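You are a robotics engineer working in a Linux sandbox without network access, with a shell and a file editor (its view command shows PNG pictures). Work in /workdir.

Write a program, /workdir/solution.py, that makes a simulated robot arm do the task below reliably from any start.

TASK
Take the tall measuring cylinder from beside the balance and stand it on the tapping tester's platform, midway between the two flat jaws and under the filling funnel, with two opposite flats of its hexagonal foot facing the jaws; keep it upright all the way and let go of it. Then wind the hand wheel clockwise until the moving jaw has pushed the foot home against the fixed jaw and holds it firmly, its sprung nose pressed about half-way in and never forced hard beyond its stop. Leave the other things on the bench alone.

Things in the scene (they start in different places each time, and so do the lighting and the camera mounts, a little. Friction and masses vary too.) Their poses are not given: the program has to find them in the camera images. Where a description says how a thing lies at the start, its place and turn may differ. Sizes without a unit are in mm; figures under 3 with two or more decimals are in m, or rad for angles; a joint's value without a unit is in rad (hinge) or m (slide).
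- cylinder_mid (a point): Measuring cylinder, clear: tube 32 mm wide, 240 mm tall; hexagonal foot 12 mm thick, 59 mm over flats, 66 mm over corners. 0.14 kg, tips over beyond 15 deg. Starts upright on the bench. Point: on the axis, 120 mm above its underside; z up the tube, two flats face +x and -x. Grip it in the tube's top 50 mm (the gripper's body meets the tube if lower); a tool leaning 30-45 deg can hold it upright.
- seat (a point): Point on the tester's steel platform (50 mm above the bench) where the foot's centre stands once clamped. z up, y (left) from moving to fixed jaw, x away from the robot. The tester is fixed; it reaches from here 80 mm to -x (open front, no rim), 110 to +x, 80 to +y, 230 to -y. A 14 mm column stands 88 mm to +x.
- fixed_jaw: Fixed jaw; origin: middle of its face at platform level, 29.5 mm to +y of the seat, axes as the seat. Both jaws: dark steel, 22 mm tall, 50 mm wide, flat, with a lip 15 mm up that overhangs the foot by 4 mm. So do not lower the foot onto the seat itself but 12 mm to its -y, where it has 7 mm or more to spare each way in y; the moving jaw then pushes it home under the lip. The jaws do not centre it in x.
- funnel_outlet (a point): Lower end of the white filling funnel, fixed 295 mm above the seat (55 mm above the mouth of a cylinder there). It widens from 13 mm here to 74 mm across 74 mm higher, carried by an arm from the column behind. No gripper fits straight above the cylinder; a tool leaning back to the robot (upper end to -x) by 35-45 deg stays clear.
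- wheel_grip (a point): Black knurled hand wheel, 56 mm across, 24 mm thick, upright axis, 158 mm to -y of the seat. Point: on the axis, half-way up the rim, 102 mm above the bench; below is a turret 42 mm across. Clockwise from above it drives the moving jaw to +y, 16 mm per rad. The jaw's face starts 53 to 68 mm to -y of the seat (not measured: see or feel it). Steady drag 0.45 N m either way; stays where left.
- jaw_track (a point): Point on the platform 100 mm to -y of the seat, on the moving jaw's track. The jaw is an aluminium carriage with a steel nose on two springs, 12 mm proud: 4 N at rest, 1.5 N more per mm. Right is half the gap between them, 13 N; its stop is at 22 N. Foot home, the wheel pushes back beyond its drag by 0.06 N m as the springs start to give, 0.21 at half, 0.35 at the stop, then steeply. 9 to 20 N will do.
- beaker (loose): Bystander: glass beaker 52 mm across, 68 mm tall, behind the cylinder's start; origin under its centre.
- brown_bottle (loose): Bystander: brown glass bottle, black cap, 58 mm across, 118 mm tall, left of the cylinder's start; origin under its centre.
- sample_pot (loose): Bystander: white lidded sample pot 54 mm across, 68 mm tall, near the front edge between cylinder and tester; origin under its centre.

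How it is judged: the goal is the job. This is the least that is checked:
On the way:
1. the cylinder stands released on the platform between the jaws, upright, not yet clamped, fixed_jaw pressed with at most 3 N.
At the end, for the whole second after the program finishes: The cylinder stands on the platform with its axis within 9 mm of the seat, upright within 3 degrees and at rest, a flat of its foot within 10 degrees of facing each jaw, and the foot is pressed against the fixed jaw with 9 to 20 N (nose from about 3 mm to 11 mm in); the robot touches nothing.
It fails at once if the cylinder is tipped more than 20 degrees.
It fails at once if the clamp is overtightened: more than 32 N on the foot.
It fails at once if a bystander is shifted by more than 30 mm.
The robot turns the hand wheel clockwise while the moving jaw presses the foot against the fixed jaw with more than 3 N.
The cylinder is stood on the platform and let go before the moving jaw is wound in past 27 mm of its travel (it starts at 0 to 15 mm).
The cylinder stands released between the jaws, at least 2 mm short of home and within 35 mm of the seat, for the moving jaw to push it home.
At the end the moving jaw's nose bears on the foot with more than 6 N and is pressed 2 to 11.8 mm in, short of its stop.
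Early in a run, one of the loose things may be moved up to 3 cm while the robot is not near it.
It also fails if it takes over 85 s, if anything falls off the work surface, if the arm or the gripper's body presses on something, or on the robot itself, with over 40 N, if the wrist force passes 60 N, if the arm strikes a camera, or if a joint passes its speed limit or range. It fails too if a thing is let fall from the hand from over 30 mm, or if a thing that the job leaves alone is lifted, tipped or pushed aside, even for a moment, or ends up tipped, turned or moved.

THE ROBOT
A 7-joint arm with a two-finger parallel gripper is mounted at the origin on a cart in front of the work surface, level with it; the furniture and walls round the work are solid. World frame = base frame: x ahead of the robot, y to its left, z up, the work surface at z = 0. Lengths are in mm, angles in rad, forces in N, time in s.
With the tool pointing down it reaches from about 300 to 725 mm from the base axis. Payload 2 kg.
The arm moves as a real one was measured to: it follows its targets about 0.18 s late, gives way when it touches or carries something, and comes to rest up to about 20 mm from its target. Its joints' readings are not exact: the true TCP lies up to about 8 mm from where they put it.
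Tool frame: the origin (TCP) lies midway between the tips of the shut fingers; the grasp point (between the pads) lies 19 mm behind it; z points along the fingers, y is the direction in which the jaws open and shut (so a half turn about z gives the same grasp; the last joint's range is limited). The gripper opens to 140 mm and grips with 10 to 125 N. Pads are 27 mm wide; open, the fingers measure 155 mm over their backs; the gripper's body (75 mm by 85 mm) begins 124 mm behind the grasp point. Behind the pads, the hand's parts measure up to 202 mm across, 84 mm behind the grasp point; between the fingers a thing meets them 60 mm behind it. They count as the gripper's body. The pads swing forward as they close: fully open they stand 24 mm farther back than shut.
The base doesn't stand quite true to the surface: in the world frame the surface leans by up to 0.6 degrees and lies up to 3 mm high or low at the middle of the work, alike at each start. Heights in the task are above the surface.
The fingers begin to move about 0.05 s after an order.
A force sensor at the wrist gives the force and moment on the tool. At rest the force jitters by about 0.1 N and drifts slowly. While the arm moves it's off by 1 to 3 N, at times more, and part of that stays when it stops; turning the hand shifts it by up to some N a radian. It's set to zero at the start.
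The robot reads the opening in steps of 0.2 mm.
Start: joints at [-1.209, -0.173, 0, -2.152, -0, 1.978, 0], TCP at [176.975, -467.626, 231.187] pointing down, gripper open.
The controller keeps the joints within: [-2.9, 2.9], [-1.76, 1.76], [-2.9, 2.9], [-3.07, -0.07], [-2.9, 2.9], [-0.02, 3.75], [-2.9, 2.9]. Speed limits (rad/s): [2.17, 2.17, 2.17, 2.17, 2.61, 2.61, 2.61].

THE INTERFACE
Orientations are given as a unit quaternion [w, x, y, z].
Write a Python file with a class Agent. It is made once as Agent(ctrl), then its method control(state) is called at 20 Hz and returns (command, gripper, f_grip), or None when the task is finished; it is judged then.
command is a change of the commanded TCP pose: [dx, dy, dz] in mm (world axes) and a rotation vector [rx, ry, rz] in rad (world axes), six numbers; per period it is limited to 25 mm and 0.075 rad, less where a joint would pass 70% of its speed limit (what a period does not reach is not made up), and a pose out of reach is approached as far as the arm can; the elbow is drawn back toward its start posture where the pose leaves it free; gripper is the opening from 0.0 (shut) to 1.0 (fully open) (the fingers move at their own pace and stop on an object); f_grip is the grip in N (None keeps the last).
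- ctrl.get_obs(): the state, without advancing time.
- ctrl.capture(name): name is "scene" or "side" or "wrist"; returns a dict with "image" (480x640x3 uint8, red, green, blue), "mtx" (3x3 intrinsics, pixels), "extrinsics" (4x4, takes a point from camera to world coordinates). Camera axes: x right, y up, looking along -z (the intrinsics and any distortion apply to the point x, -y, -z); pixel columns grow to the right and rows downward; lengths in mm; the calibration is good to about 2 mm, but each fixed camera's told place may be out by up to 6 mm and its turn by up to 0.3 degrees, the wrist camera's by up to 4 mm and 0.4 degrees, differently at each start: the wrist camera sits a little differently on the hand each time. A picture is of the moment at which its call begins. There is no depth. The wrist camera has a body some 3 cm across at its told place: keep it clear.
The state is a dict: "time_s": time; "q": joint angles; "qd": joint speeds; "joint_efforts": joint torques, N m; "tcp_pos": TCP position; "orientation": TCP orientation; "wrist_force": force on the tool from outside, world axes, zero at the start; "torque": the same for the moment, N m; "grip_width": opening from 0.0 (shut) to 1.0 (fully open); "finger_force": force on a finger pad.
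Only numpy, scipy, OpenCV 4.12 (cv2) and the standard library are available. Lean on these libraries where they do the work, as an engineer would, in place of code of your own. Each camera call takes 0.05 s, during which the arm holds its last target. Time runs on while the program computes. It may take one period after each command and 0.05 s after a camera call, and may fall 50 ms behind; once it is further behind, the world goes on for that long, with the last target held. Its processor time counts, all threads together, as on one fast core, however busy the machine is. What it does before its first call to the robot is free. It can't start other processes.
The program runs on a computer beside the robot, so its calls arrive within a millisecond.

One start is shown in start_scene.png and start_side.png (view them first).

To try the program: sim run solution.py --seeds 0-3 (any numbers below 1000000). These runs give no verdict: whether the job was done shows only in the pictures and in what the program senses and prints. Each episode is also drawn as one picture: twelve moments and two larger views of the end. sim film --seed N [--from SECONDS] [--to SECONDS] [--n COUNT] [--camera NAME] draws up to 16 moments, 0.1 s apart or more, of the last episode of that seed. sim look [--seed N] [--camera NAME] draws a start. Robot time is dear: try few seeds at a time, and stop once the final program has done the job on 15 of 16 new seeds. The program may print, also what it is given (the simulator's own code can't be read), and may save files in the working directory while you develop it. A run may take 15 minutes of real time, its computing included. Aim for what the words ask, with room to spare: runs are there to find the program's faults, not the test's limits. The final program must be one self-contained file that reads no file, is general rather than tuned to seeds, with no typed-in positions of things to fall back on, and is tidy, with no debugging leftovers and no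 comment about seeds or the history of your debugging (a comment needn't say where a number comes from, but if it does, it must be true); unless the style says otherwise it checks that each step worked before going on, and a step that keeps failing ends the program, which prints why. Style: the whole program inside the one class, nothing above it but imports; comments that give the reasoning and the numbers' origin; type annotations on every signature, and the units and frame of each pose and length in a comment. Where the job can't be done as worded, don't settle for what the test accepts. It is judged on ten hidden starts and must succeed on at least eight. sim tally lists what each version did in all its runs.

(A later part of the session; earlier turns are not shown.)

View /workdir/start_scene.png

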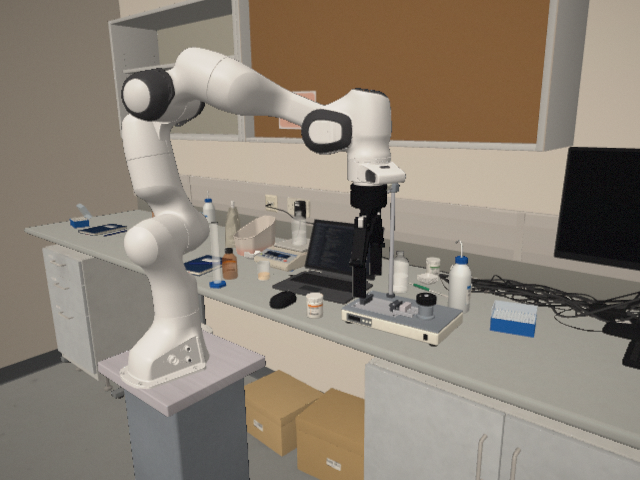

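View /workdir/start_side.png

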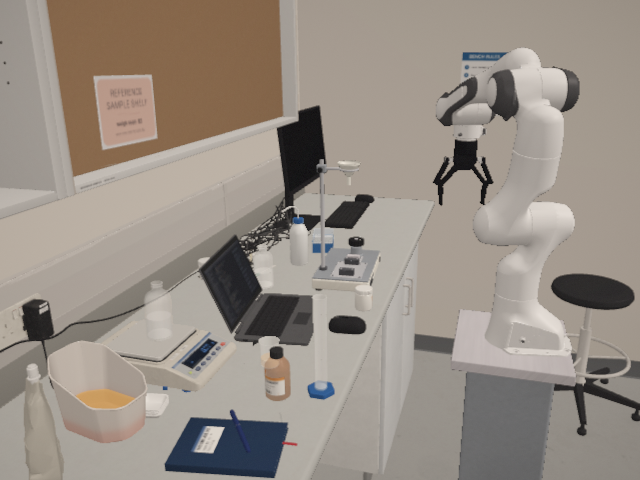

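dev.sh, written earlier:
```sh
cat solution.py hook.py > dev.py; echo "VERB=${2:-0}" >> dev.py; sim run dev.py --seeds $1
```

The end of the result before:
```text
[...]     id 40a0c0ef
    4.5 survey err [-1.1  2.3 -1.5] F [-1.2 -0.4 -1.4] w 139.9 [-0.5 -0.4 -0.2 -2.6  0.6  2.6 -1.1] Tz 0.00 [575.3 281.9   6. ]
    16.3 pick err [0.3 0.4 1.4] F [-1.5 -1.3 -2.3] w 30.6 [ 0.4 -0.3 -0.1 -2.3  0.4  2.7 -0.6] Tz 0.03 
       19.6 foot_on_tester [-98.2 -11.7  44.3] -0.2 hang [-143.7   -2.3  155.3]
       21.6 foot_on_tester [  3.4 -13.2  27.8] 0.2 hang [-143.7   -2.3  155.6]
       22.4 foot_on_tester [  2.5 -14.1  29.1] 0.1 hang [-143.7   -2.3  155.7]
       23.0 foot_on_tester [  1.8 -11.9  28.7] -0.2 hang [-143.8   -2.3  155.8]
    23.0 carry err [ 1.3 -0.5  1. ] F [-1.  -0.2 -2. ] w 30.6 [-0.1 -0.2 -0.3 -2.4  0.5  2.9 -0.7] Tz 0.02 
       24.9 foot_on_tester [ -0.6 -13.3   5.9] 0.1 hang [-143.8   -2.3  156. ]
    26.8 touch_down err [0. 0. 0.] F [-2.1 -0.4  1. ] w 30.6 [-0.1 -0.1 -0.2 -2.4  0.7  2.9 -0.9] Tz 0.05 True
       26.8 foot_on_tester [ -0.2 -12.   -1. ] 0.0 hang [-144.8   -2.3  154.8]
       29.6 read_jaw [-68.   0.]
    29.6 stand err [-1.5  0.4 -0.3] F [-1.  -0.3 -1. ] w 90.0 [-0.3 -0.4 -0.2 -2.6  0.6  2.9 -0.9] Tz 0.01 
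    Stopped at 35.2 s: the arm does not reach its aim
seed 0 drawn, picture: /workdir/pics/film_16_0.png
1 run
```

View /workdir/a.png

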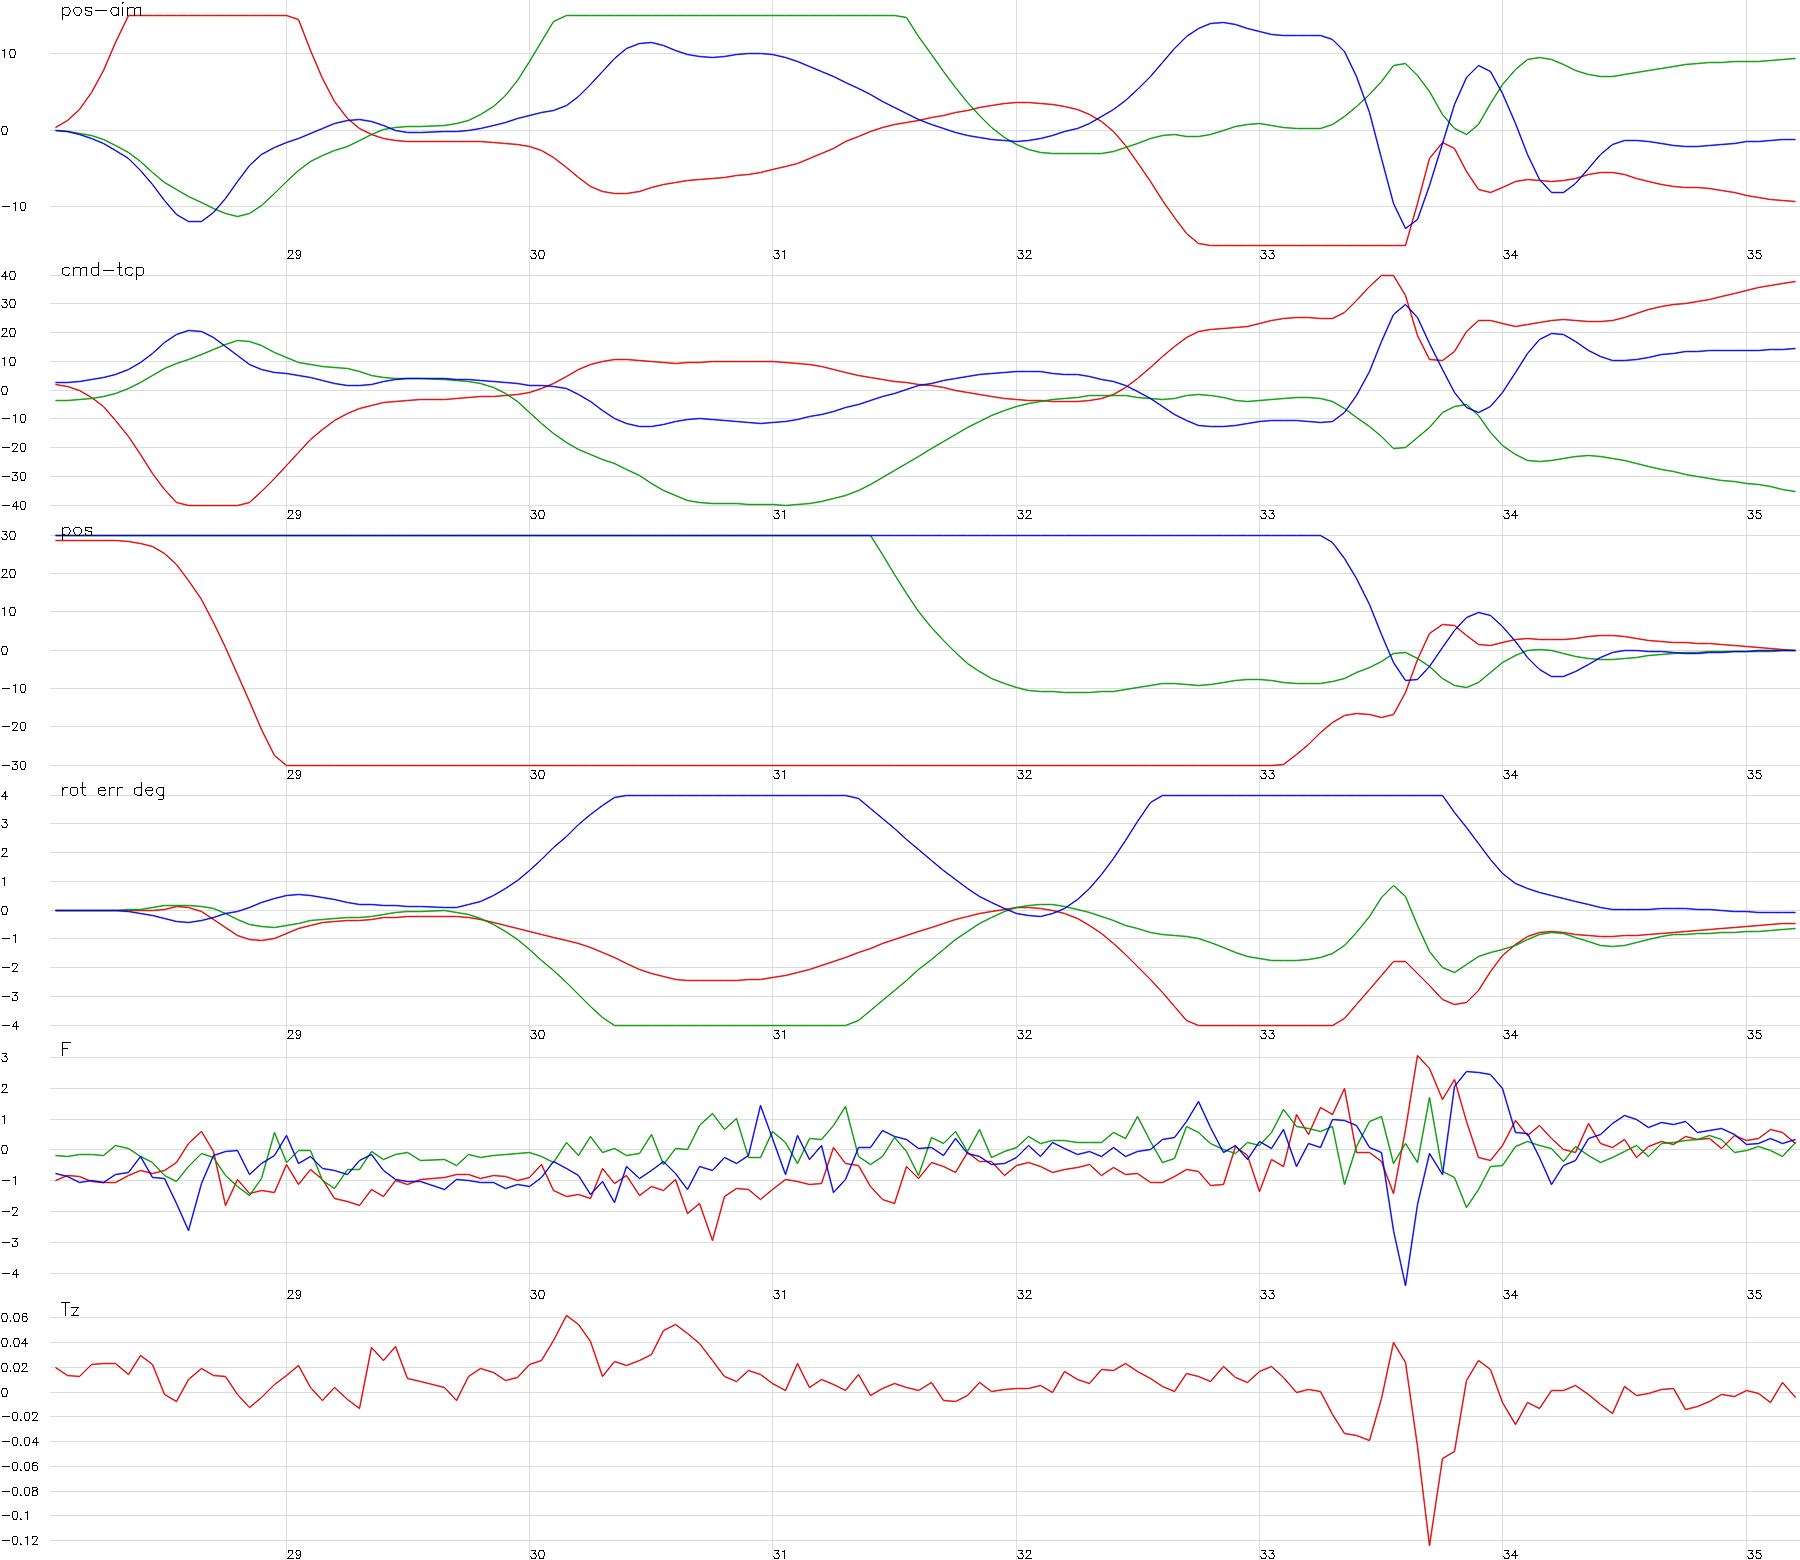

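```bash
cd /workdir; cat > c2.py <<'E'
from clear import *
hs=range(-80,-201,-10);print('heading(world)',np.array(list(hs)))
for w in[(480,-430),(480,-350),(540,-440),(610,-400),(610,-350),(610,-440)]:
  for yaw in(-10,10):
    y=np.radians(yaw);seat=np.array(w)+158*np.array([-np.sin(y),np.cos(y)])
    for lean in[-15,-20,-25]:
        o=[];q=[-.7,.4,0,-1.7,0,2.1,.7]
        for az in hs:
            r=tool(np.radians(az),lean);q=ik(np.r_[w,102]+19*r.as_matrix()[:,2],r,0,q)
            o.append(' rch' if q[3]>-1.0 else '  q7' if q[6]>2.75 else '%4d'%clear(q,seat,y))
        print(w,'%3d'%yaw,lean,''.join(o))
E
python3 c2.py
```

```text
heading(world) [ -80  -90 -100 -110 -120 -130 -140 -150 -160 -170 -180 -190 -200]
(480, -430) -10 -15   39  43  44  43  40  37  32  26  21  16   8   4   2
(480, -430) -10 -20   60  68  73  72  69  64  56  48  39  30  20  13  11
(480, -430) -10 -25   74  86  95 100  97  91  83  72  60  46  32  20  16
(480, -430)  10 -15   38  40  41  39  31  23  12   3   3   1   3   1   1
(480, -430)  10 -20   51  57  60  61  58  48  36  22   6   1   2   1   1
(480, -430)  10 -25   58  69  76  80  80  75  61  45  27   8   0   2   1
(480, -350) -10 -15   40  43  44  44  42  39  35  31  26  20  16  14  15
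(480, -350) -10 -20   68  72  73  72  69  64  57  50  42  33  26  22  25
(480, -350) -10 -25   90  98 102 101  97  91  83  73  60  48  35  26  27
(480, -350)  10 -15   45  45  41  36  30  21  11   1   2   1   1   2   1
(480, -350)  10 -20   65  68  69  65  57  47  34  21   7   2   3   0   2
(480, -350)  10 -25   80  87  90  90  85  74  60  44  26   8   1   2   1
(540, -440) -10 -15   40  43  45  44  43  40  36  33  27  21  16  12  11
(540, -440) -10 -20  rch rch  74  73  70  65  59  52  44  35  28  23  23
(540, -440) -10 -25  rch rch rch 102  98  92  84  74  63  50  39  31  30
(540, -440)  10 -15   30  35  37  36  29  21  11   2   2   0   2   1   2
(540, -440)  10 -20  rch rch  55  58  56  46  34  21   7   1   2   1   1
(540, -440)  10 -25  rch rch rch  77  78  72  58  43  27   8   2   1   1
(610, -400) -10 -15  rch rch  49  50  50  48  45  41  37  32  29  28  q7
(610, -400) -10 -20  rch rch rch rch rch rch rch rch rch rch rch rch rch
(610, -400) -10 -25  rch rch rch rch rch rch rch rch rch rch rch rch rch
(610, -400)  10 -15  rch rch  39  35  30  21  13   5   1   2   2   2  q7
(610, -400)  10 -20  rch rch rch rch rch rch rch rch rch rch rch rch rch
(610, -400)  10 -25  rch rch rch rch rch rch rch rch rch rch rch rch rch
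(610, -350) -10 -15   45  49  51  52  52  51  48  44  40  37  35  35  q7
(610, -350) -10 -20  rch  75  78  78  76  73  67  61  55  50  47  48  q7
(610, -350) -10 -25  rch rch rch rch rch rch rch rch rch rch rch rch rch
(610, -350)  10 -15   40  42  40  36  30  22  15   8   2   1   4   3  q7
(610, -350)  10 -20  rch  64  67  63  56  47  36  25  15   4   1   2  q7
(610, -350)  10 -25  rch rch rch rch rch rch rch rch rch rch rch rch rch
(610, -440) -10 -15  rch rch rch rch rch rch rch rch rch rch rch rch rch
(610, -440) -10 -20  rch rch rch rch  74  71  65  58  51  44  39  36  37
(610, -440) -10 -25  rch rch rch rch rch  96  88  79  68  58  50  46  49
(610, -440)  10 -15  rch rch rch rch rch rch rch rch rch rch rch rch rch
(610, -440)  10 -20  rch rch rch rch  55  46  35  23  12   4   1   3   1
(610, -440)  10 -25  rch rch rch rch rch  72  59  44  29  14   1   1   3
```

```bash
cd /workdir; python3 - <<'E'
from ed import *
rep("WIND_LEAN = np.radians(-20)","WIND_LEAN = np.radians(-22)")
rep("np.radians(-75), np.radians(-150)","np.radians(-85), np.radians(-158)")
rep("""        rot = self.tool(self.seat[5] + self.STROKE_FROM, self.WIND_LEAN)
""","""        first = self.first_heading()
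        rot = self.tool(self.seat[5] + first, self.WIND_LEAN)
""")
rep("min(left, self.STROKE_FROM - self.STROKE_TO)","min(left, first - self.STROKE_TO)")
rep("self.fingers(85.0, 100)","self.fingers(90.0, 100)")
rep("    def steer(",'''    def first_heading(self) -> float:
        """Where a stroke can begin (seat frame): leaning outwards, a far wheel is beyond reach."""
        wheel = self.to_world(self.seat, self.WHEEL)
        for heading in np.arange(self.STROKE_FROM, self.STROKE_TO + 0.4, -0.03):
            wrist = wheel - self.tool(self.seat[5] + heading, self.WIND_LEAN).apply(self.WRIST_BACK * self.UP)
            # At 760 mm from the shoulder, 333 mm up, the elbow is still bent by about 0.7 rad.
            if np.linalg.norm(wrist - 333 * self.UP) < 760:
                return heading
        raise RuntimeError("the hand wheel is out of reach")

    def steer(''')
rep("""        # The wrist, 330 mm up the tool, can have much farther to go than the fingers.
        wrist = pos - start - rot.apply(330 * self.UP) + start_rot.apply(330 * self.UP)""","""        # The wrist can have much farther to go than the fingers.
        wrist = pos - start - self.WRIST_BACK * (rot.apply(self.UP) - start_rot.apply(self.UP))""")
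rep("    GRIP_HEIGHT =","    WRIST_BACK = 333.0  # the arm's last bend behind the grasp point, along the tool's z\n    GRIP_HEIGHT =")
save()
E
sh dev.sh 0; python3 pl.py 40a0c0ef 34 70
cat > wv.py <<'E'
import pickle,numpy as np,cv2,sys
P,L=pickle.load(open(f'd2/{sys.argv[1]}.pkl','rb'))
W=[(c['image'].copy(),st['time_s']) for n,c,st,seat,ph in P if n=='wrist' and st['time_s']>float(sys.argv[2])]
W=[cv2.putText(i,'%.1f'%t,(5,20),0,.7,(255,0,0),2) for i,t in W][-12:];W+=[W[0]*0]*(-len(W)%3)
cv2.imwrite('b.png',np.vstack([np.hstack(W[i:i+3]) for i in range(0,len(W),3)])[...,::-1])
E
python3 wv.py 40a0c0ef 33
```

View /workdir/a.png

View /workdir/b.png

```text
seed 0: ran (61.67 s, 0.07 s of it while the program computed)
  peaks (forces smoothed over 0.04 s; joint_speed as a share of its limit): {'wrist_N': 9.12, 'joint_speed': 0.45}
  printed:
    id 40a0c0ef
    4.5 survey err [-1.1  2.3 -1.5] F [-1.2 -0.4 -1.4] w 139.9 [-0.5 -0.4 -0.2 -2.6  0.6  2.6 -1.1] Tz 0.00 [575.3 281.9   6. ]
    16.4 pick err [0.3 0.4 1.4] F [-1.8 -1.4 -2. ] w 30.6 [ 0.4 -0.3 -0.1 -2.3  0.4  2.7 -0.6] Tz 0.04 
       19.6 foot_on_tester [-98.3 -11.7  44.4] -0.1 hang [-143.7   -2.3  155.3]
       21.7 foot_on_tester [  3.2 -13.1  27.9] 0.2 hang [-143.7   -2.3  155.5]
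       22.5 foot_on_tester [  2.5 -13.7  28.9] 0.0 hang [-143.7   -2.3  155.6]
       23.1 foot_on_tester [  1.4 -11.9  28.5] -0.3 hang [-143.8   -2.3  155.8]
    23.1 carry err [ 1.3 -0.4  0.7] F [-0.9 -0.3 -2. ] w 30.6 [-0.1 -0.2 -0.3 -2.4  0.5  2.9 -0.7] Tz 0.01 
       25.0 foot_on_tester [ -0.6 -13.3   6. ] 0.1 hang [-143.8   -2.3  155.9]
    27.0 touch_down err [0. 0. 0.] F [-2.2 -0.3  1.4] w 30.6 [-0.1 -0.1 -0.2 -2.4  0.7  2.9 -0.9] Tz 0.04 True
       27.0 foot_on_tester [ -0.  -12.   -1.1] -0.0 hang [-144.9   -2.3  154.7]
       29.7 read_jaw [-67.9   0. ]
    29.7 stand err [-1.6  0.5 -0.2] F [-1.2 -0.2 -1.4] w 90.0 [-0.3 -0.4 -0.2 -2.6  0.6  2.9 -0.9] Tz 0.02 
    39.1 wind err [-0.1 -0.1  0.5] F [ 0.8 -0.3 -0.5] w 52.3 [-0.8  0.8  0.1 -1.2  0.3  1.8  1.1] Tz -0.16 
    41.9 wind err [ 4.8 -2.5  0.8] F [ 2.7 -1.2  0.7] w 52.3 [-0.8  0.4  0.1 -1.8  0.4  2.4  1.9] Tz 0.35 
    47.9 wind err [-0.  -0.2  0.4] F [ 0.6 -0.5  1.8] w 52.1 [-0.9  0.8  0.2 -1.2  0.2  1.8  1.1] Tz 0.16 
    50.7 wind err [ 2.7 -0.1  1. ] F [ 2.3 -1.5  0.4] w 52.1 [-0.8  0.4  0.1 -1.8  0.4  2.4  1.9] Tz 0.37 
    56.7 wind err [-0.  -0.2  0.4] F [ 0.1 -0.8  1.6] w 52.1 [-0.9  0.8  0.2 -1.2  0.2  1.8  1.1] Tz 0.23 
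    58.8 wind err [1.7 0.2 0.5] F [ 2.4 -1.4  0.6] w 52.1 [-0.8  0.5  0.1 -1.7  0.4  2.3  1.6] Tz 0.48 
    60.3 clamp err [-0.7  2.3  3. ] F [ 0.7 -1.   1.7] w 90.0 [-0.9  0.4  0.1 -1.7  0.4  2.2  1.7] Tz -0.01 
seed 0 drawn, picture: /workdir/pics/film_17_0.png
1 run
```

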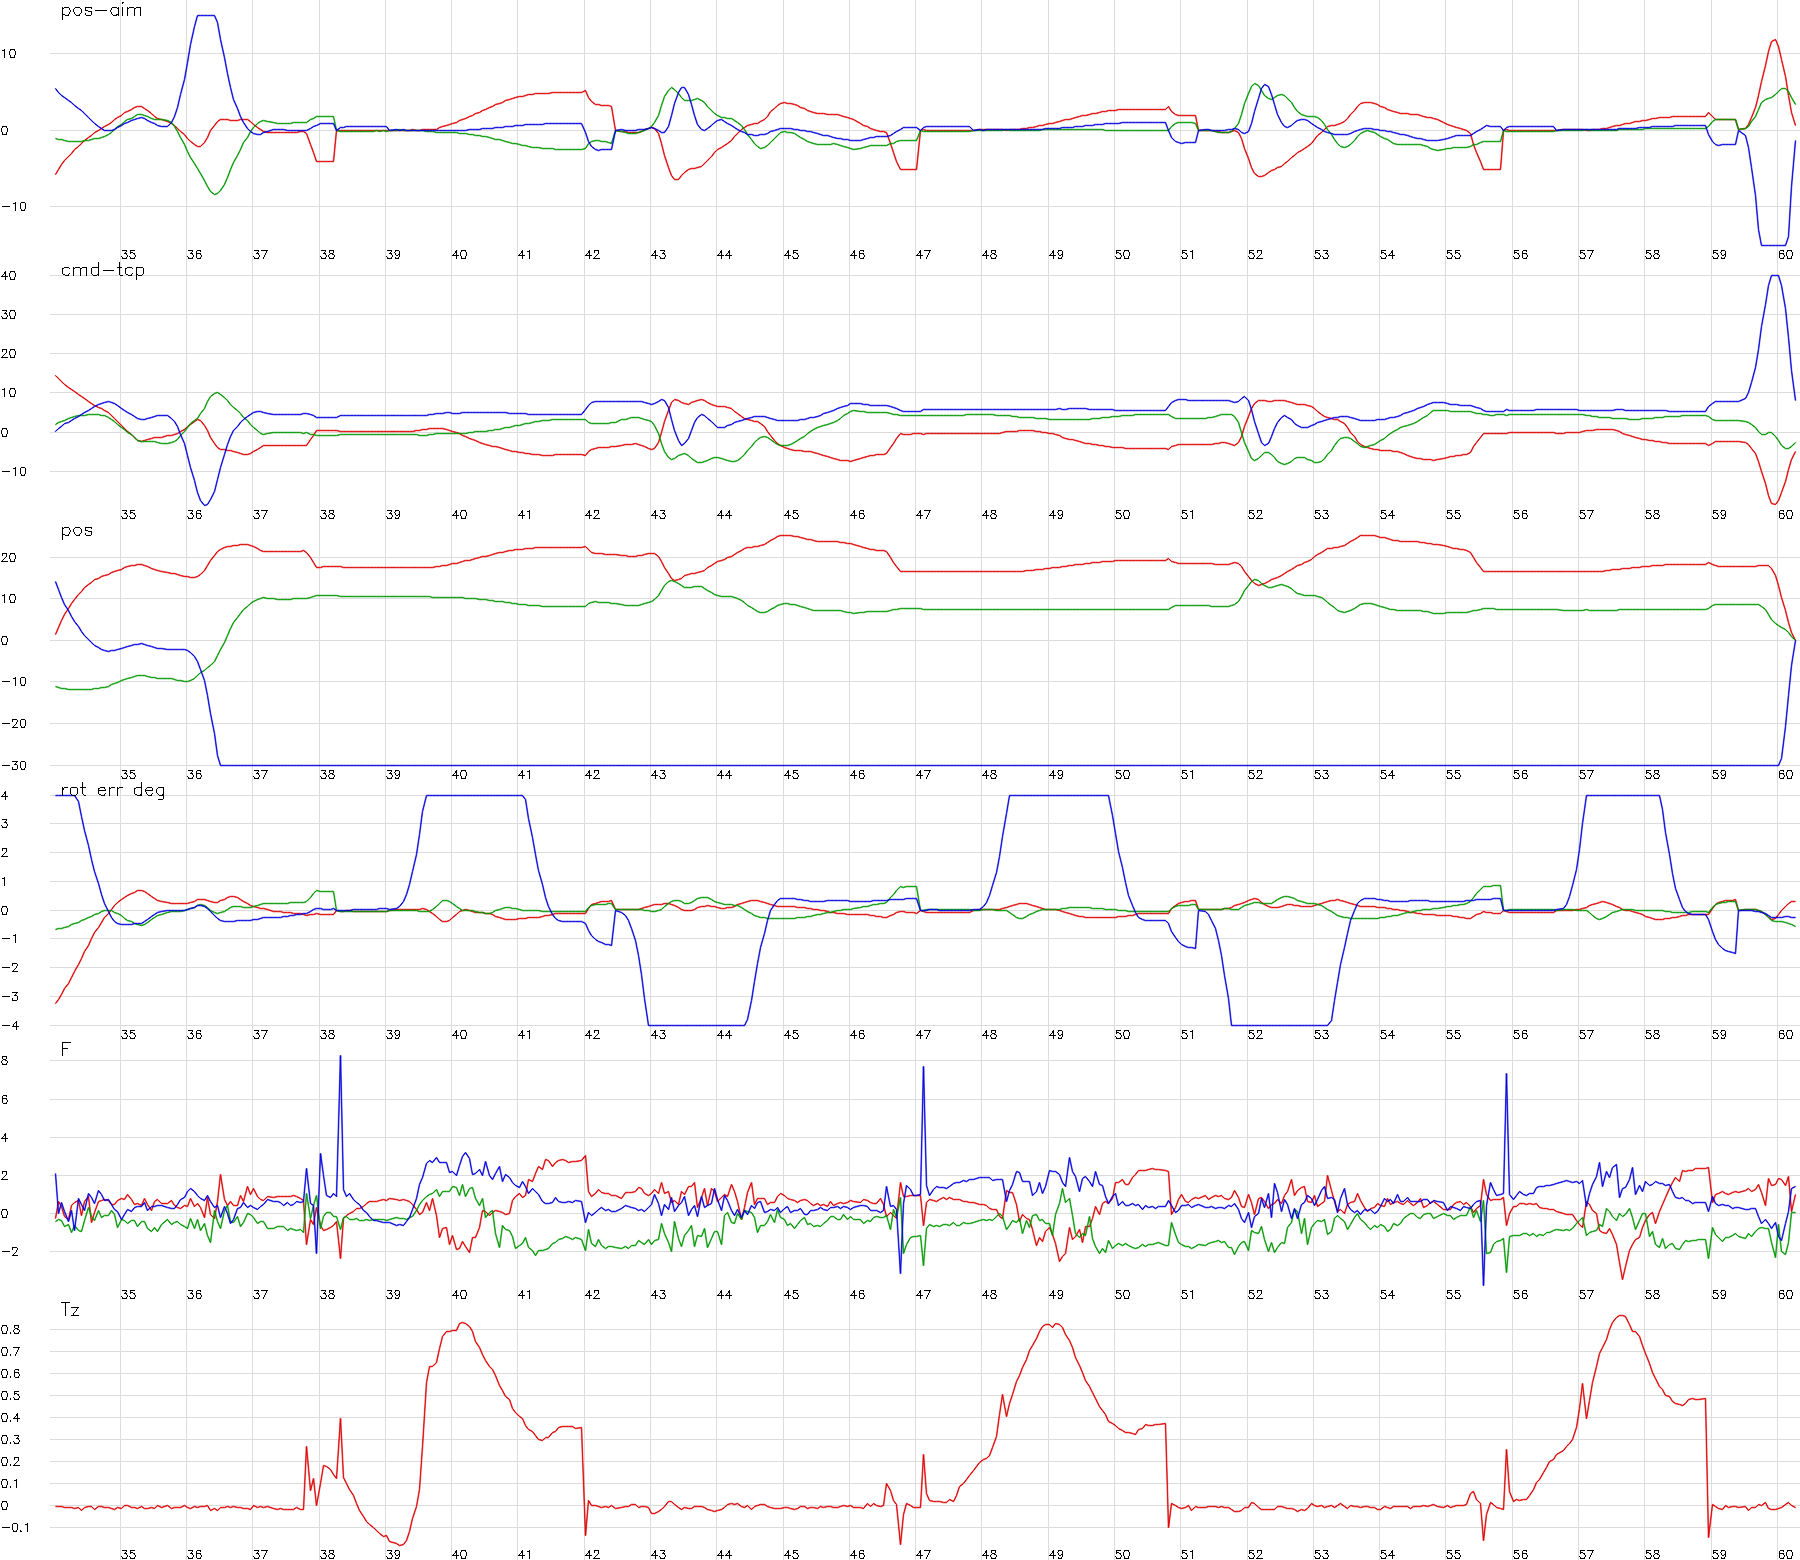

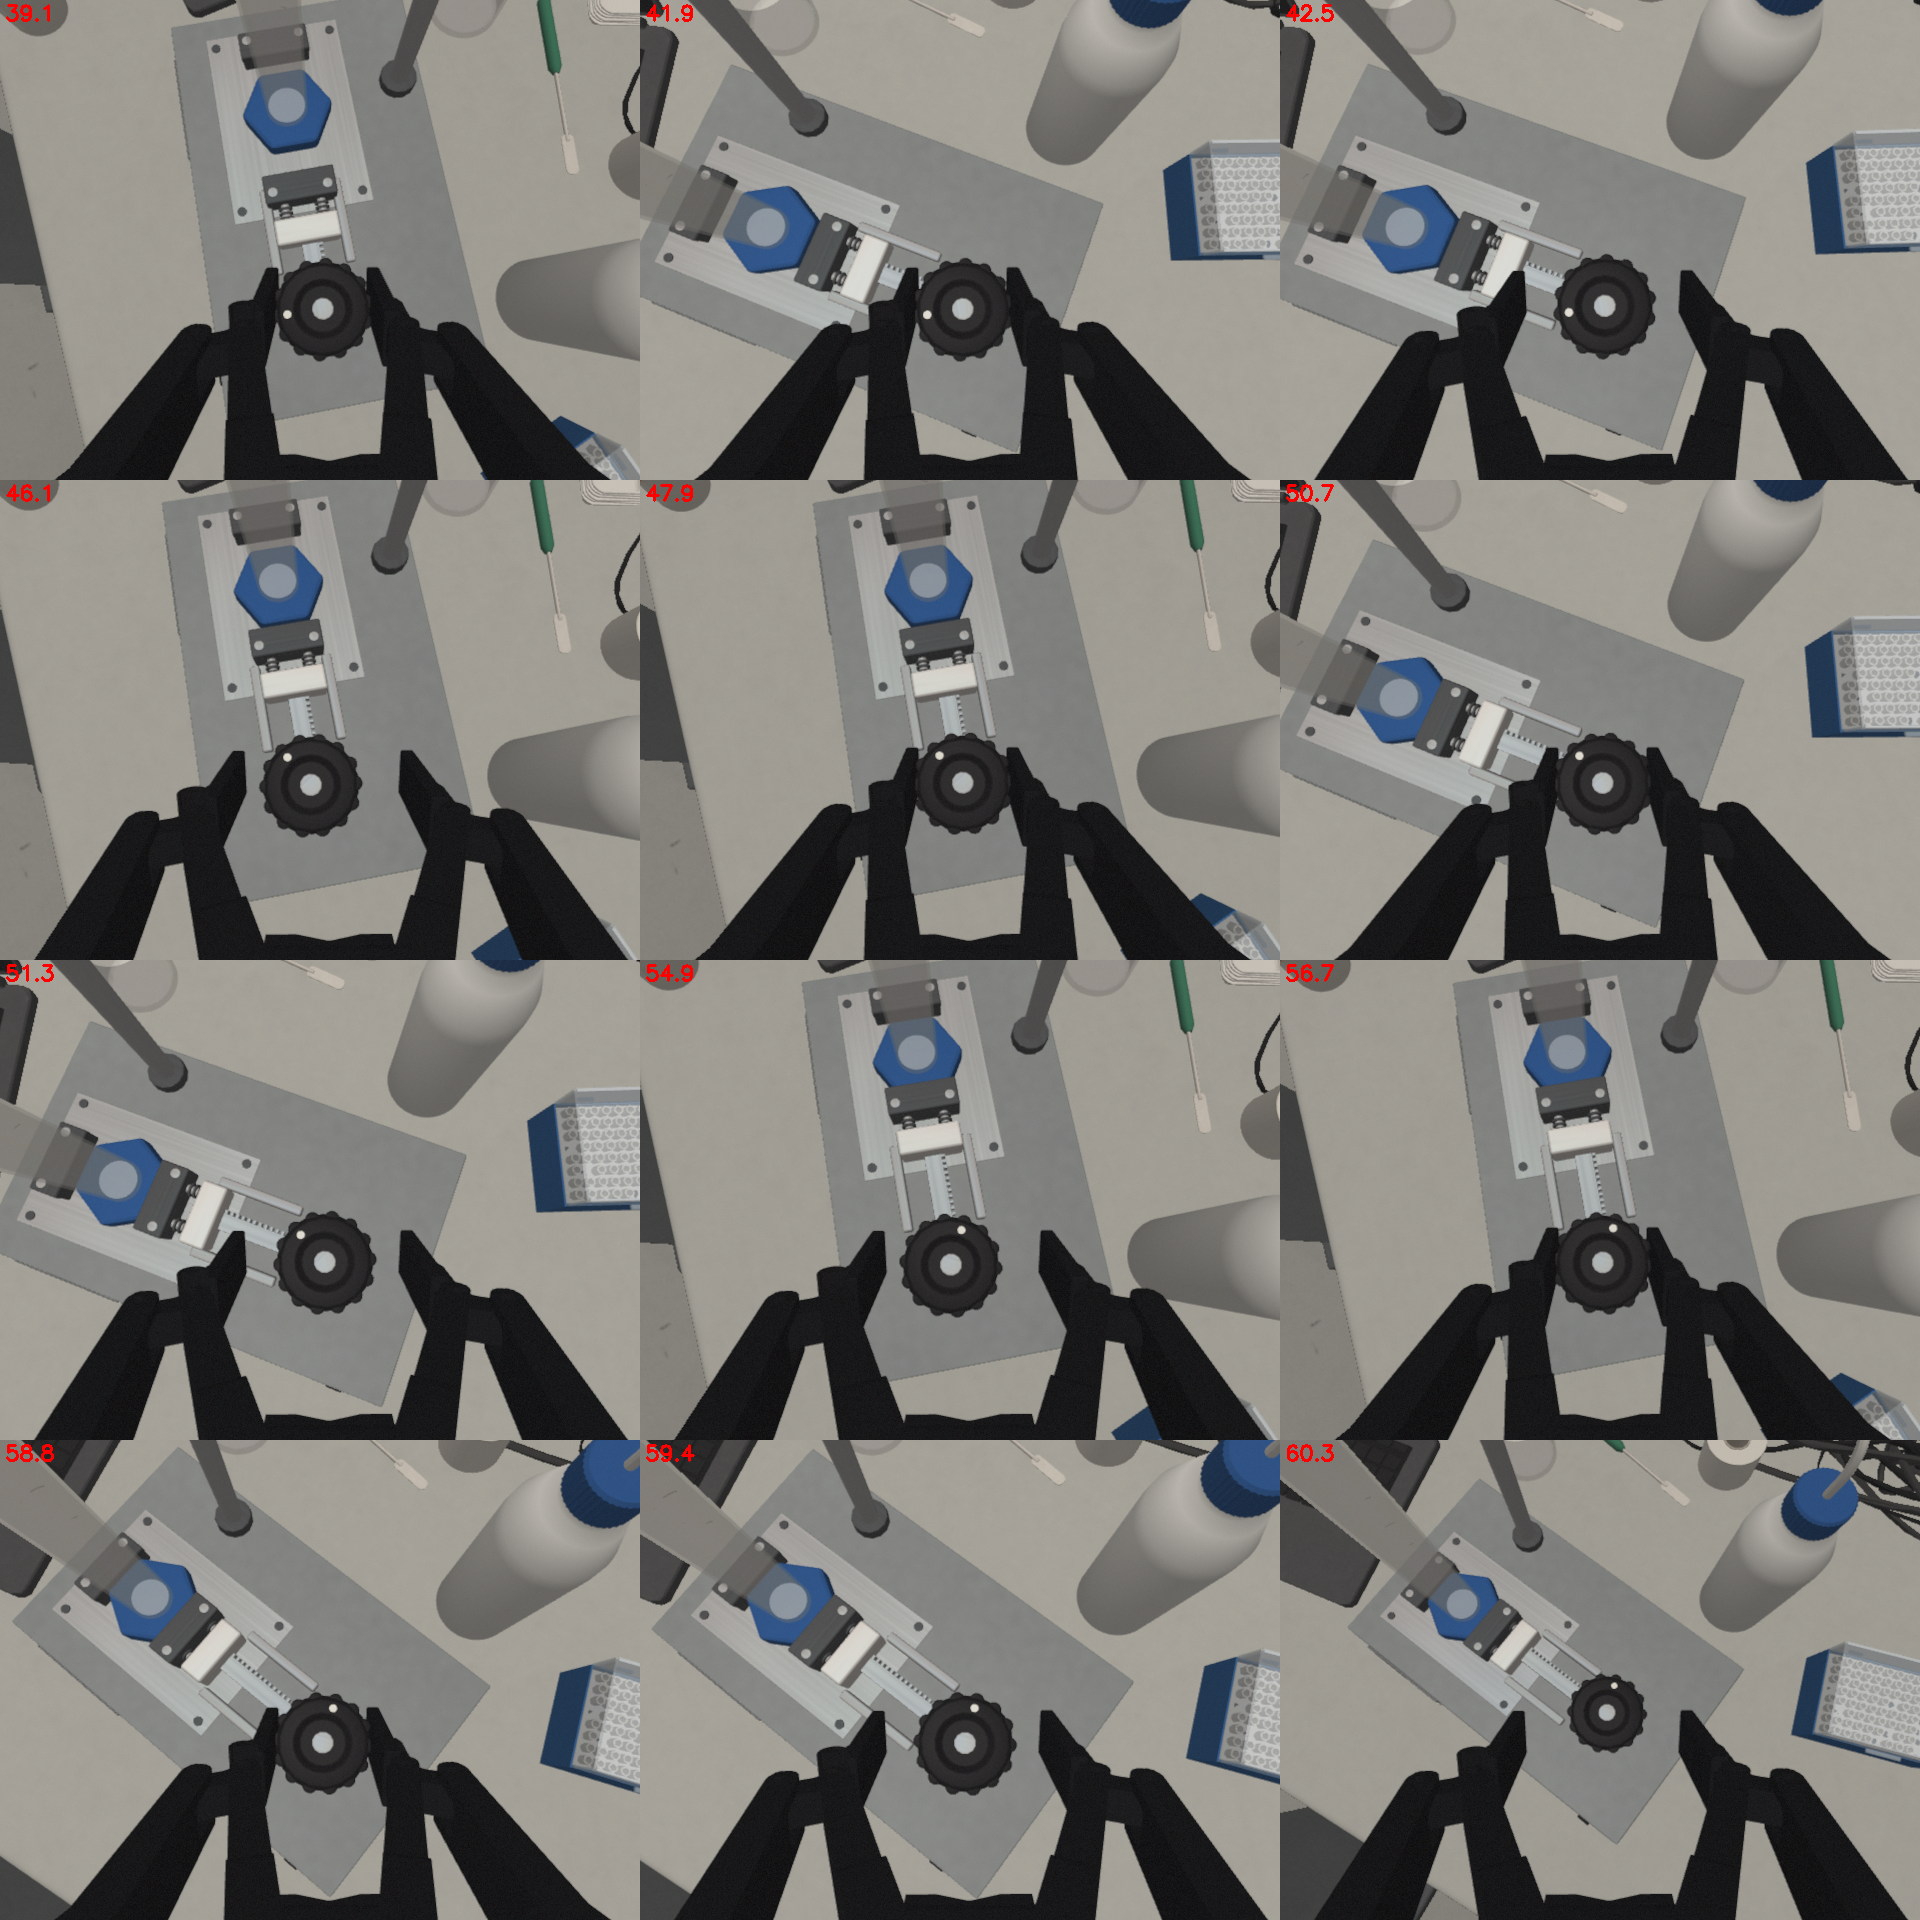

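```bash
cd /workdir; cat > rj.py <<'E'
import pickle,numpy as np,cv2,sys
from solution import Agent
np.set_printoptions(precision=1,suppress=True,linewidth=150)
A=Agent(None);P,L=pickle.load(open(f'd2/{sys.argv[1]}.pkl','rb'));ims=[];first=True
for n,c,st,seat,ph in P:
    if n!='wrist' or st['time_s']<float(sys.argv[2]):continue
    if first:A.seat=seat;first=False
    A.find_tester(c);sup=A.fit(c,A.tester_outline,A.seat,(5,5,4,.01,.01,.02),(2,))[1]
    f=A.find_foot(c,A.seat[:3],30)
    print('%.1f'%st['time_s'],A.seat*[1,1,1,57,57,57],'%.2f'%sup,np.array(A.read_jaw(c)),None if f is None else A.to_body(A.seat,f[:3]))
    Y,X=np.meshgrid(np.arange(-130,55,.2),np.arange(-28,28,.2));im=cv2.remap(c['image'],A.project(c,A.to_world(A.seat,np.dstack([X,Y,0*X+22]))).astype('f4'),None,cv2.INTER_CUBIC)
    im[135:145,::50]=(255,0,0);ims.append(cv2.putText(im,'%.1f'%st['time_s'],(5,20),0,.7,(255,0,0),2))
ims=ims[-14:];ims+=[ims[0]*0]*(len(ims)%2)
cv2.imwrite('a.png',np.vstack([np.hstack(ims[i:i+2]) for i in range(0,len(ims),2)])[...,::-1])
E
python3 rj.py 40a0c0ef 29
```

View /workdir/a.png

```text
29.7 [ 615.8 -237.1   55.4   -0.2   -0.1   -7.9] 0.94 [-67.9   0. ] [  1.1 -12.   -1.7]
35.6 [ 609.8 -244.4   48.8   -0.2    0.9   -8.1] 0.69 [-67.4   0. ] [  0.8 -11.7  -2.5]
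37.2 [ 610.8 -243.5   49.2   -0.2    1.5   -7.9] 0.62 [-67.8   0. ] [  0.6 -11.9  -2.2]
39.1 [ 611.2 -243.3   48.9   -0.5    1.8   -8. ] 0.59 [-68.2   0. ] [  0.4 -12.2  -2.2]
41.9 [ 608.9 -240.9   51.2   -0.1    1.8   -7.8] 0.52 [-52.3   0. ] [  0.2 -12.9  -1.4]
42.5 [ 609.  -240.8   51.    -0.2    1.7   -7.9] 0.57 [-52.3   0. ] [  0.1 -12.9  -1.2]
46.1 [ 611.3 -243.3   48.8   -0.6    1.9   -8.1] 0.63 [-52.2   0. ] [  0.3 -12.7  -1.6]
47.9 [ 611.5 -243.2   48.5   -0.8    2.1   -8.1] 0.63 [-52.4   0. ] [  0.2 -12.8  -1.5]
50.7 [ 609.1 -240.8   50.8   -0.4    2.    -7.9] 0.55 [-36.4   0. ] None
51.3 [ 609.  -240.7   50.9   -0.2    1.8   -7.8] 0.57 [-36.3   0. ] None
54.9 [ 611.4 -243.2   48.7   -0.7    2.    -8.1] 0.61 [-36.2   0. ] None
56.7 [ 611.4 -243.2   48.5   -0.8    2.1   -8.1] 0.62 [-36.2   0. ] None
58.8 [ 609.  -242.3   50.6    0.1    1.6   -7.8] 0.54 [-29.5   0. ] None
59.4 [ 608.8 -242.2   50.7    0.1    1.4   -7.8] 0.63 [-29.6   0. ] None
60.3 [ 607.7 -242.9   49.9    0.1    1.3   -7.9] 0.65 [-29.2   0. ] None
```

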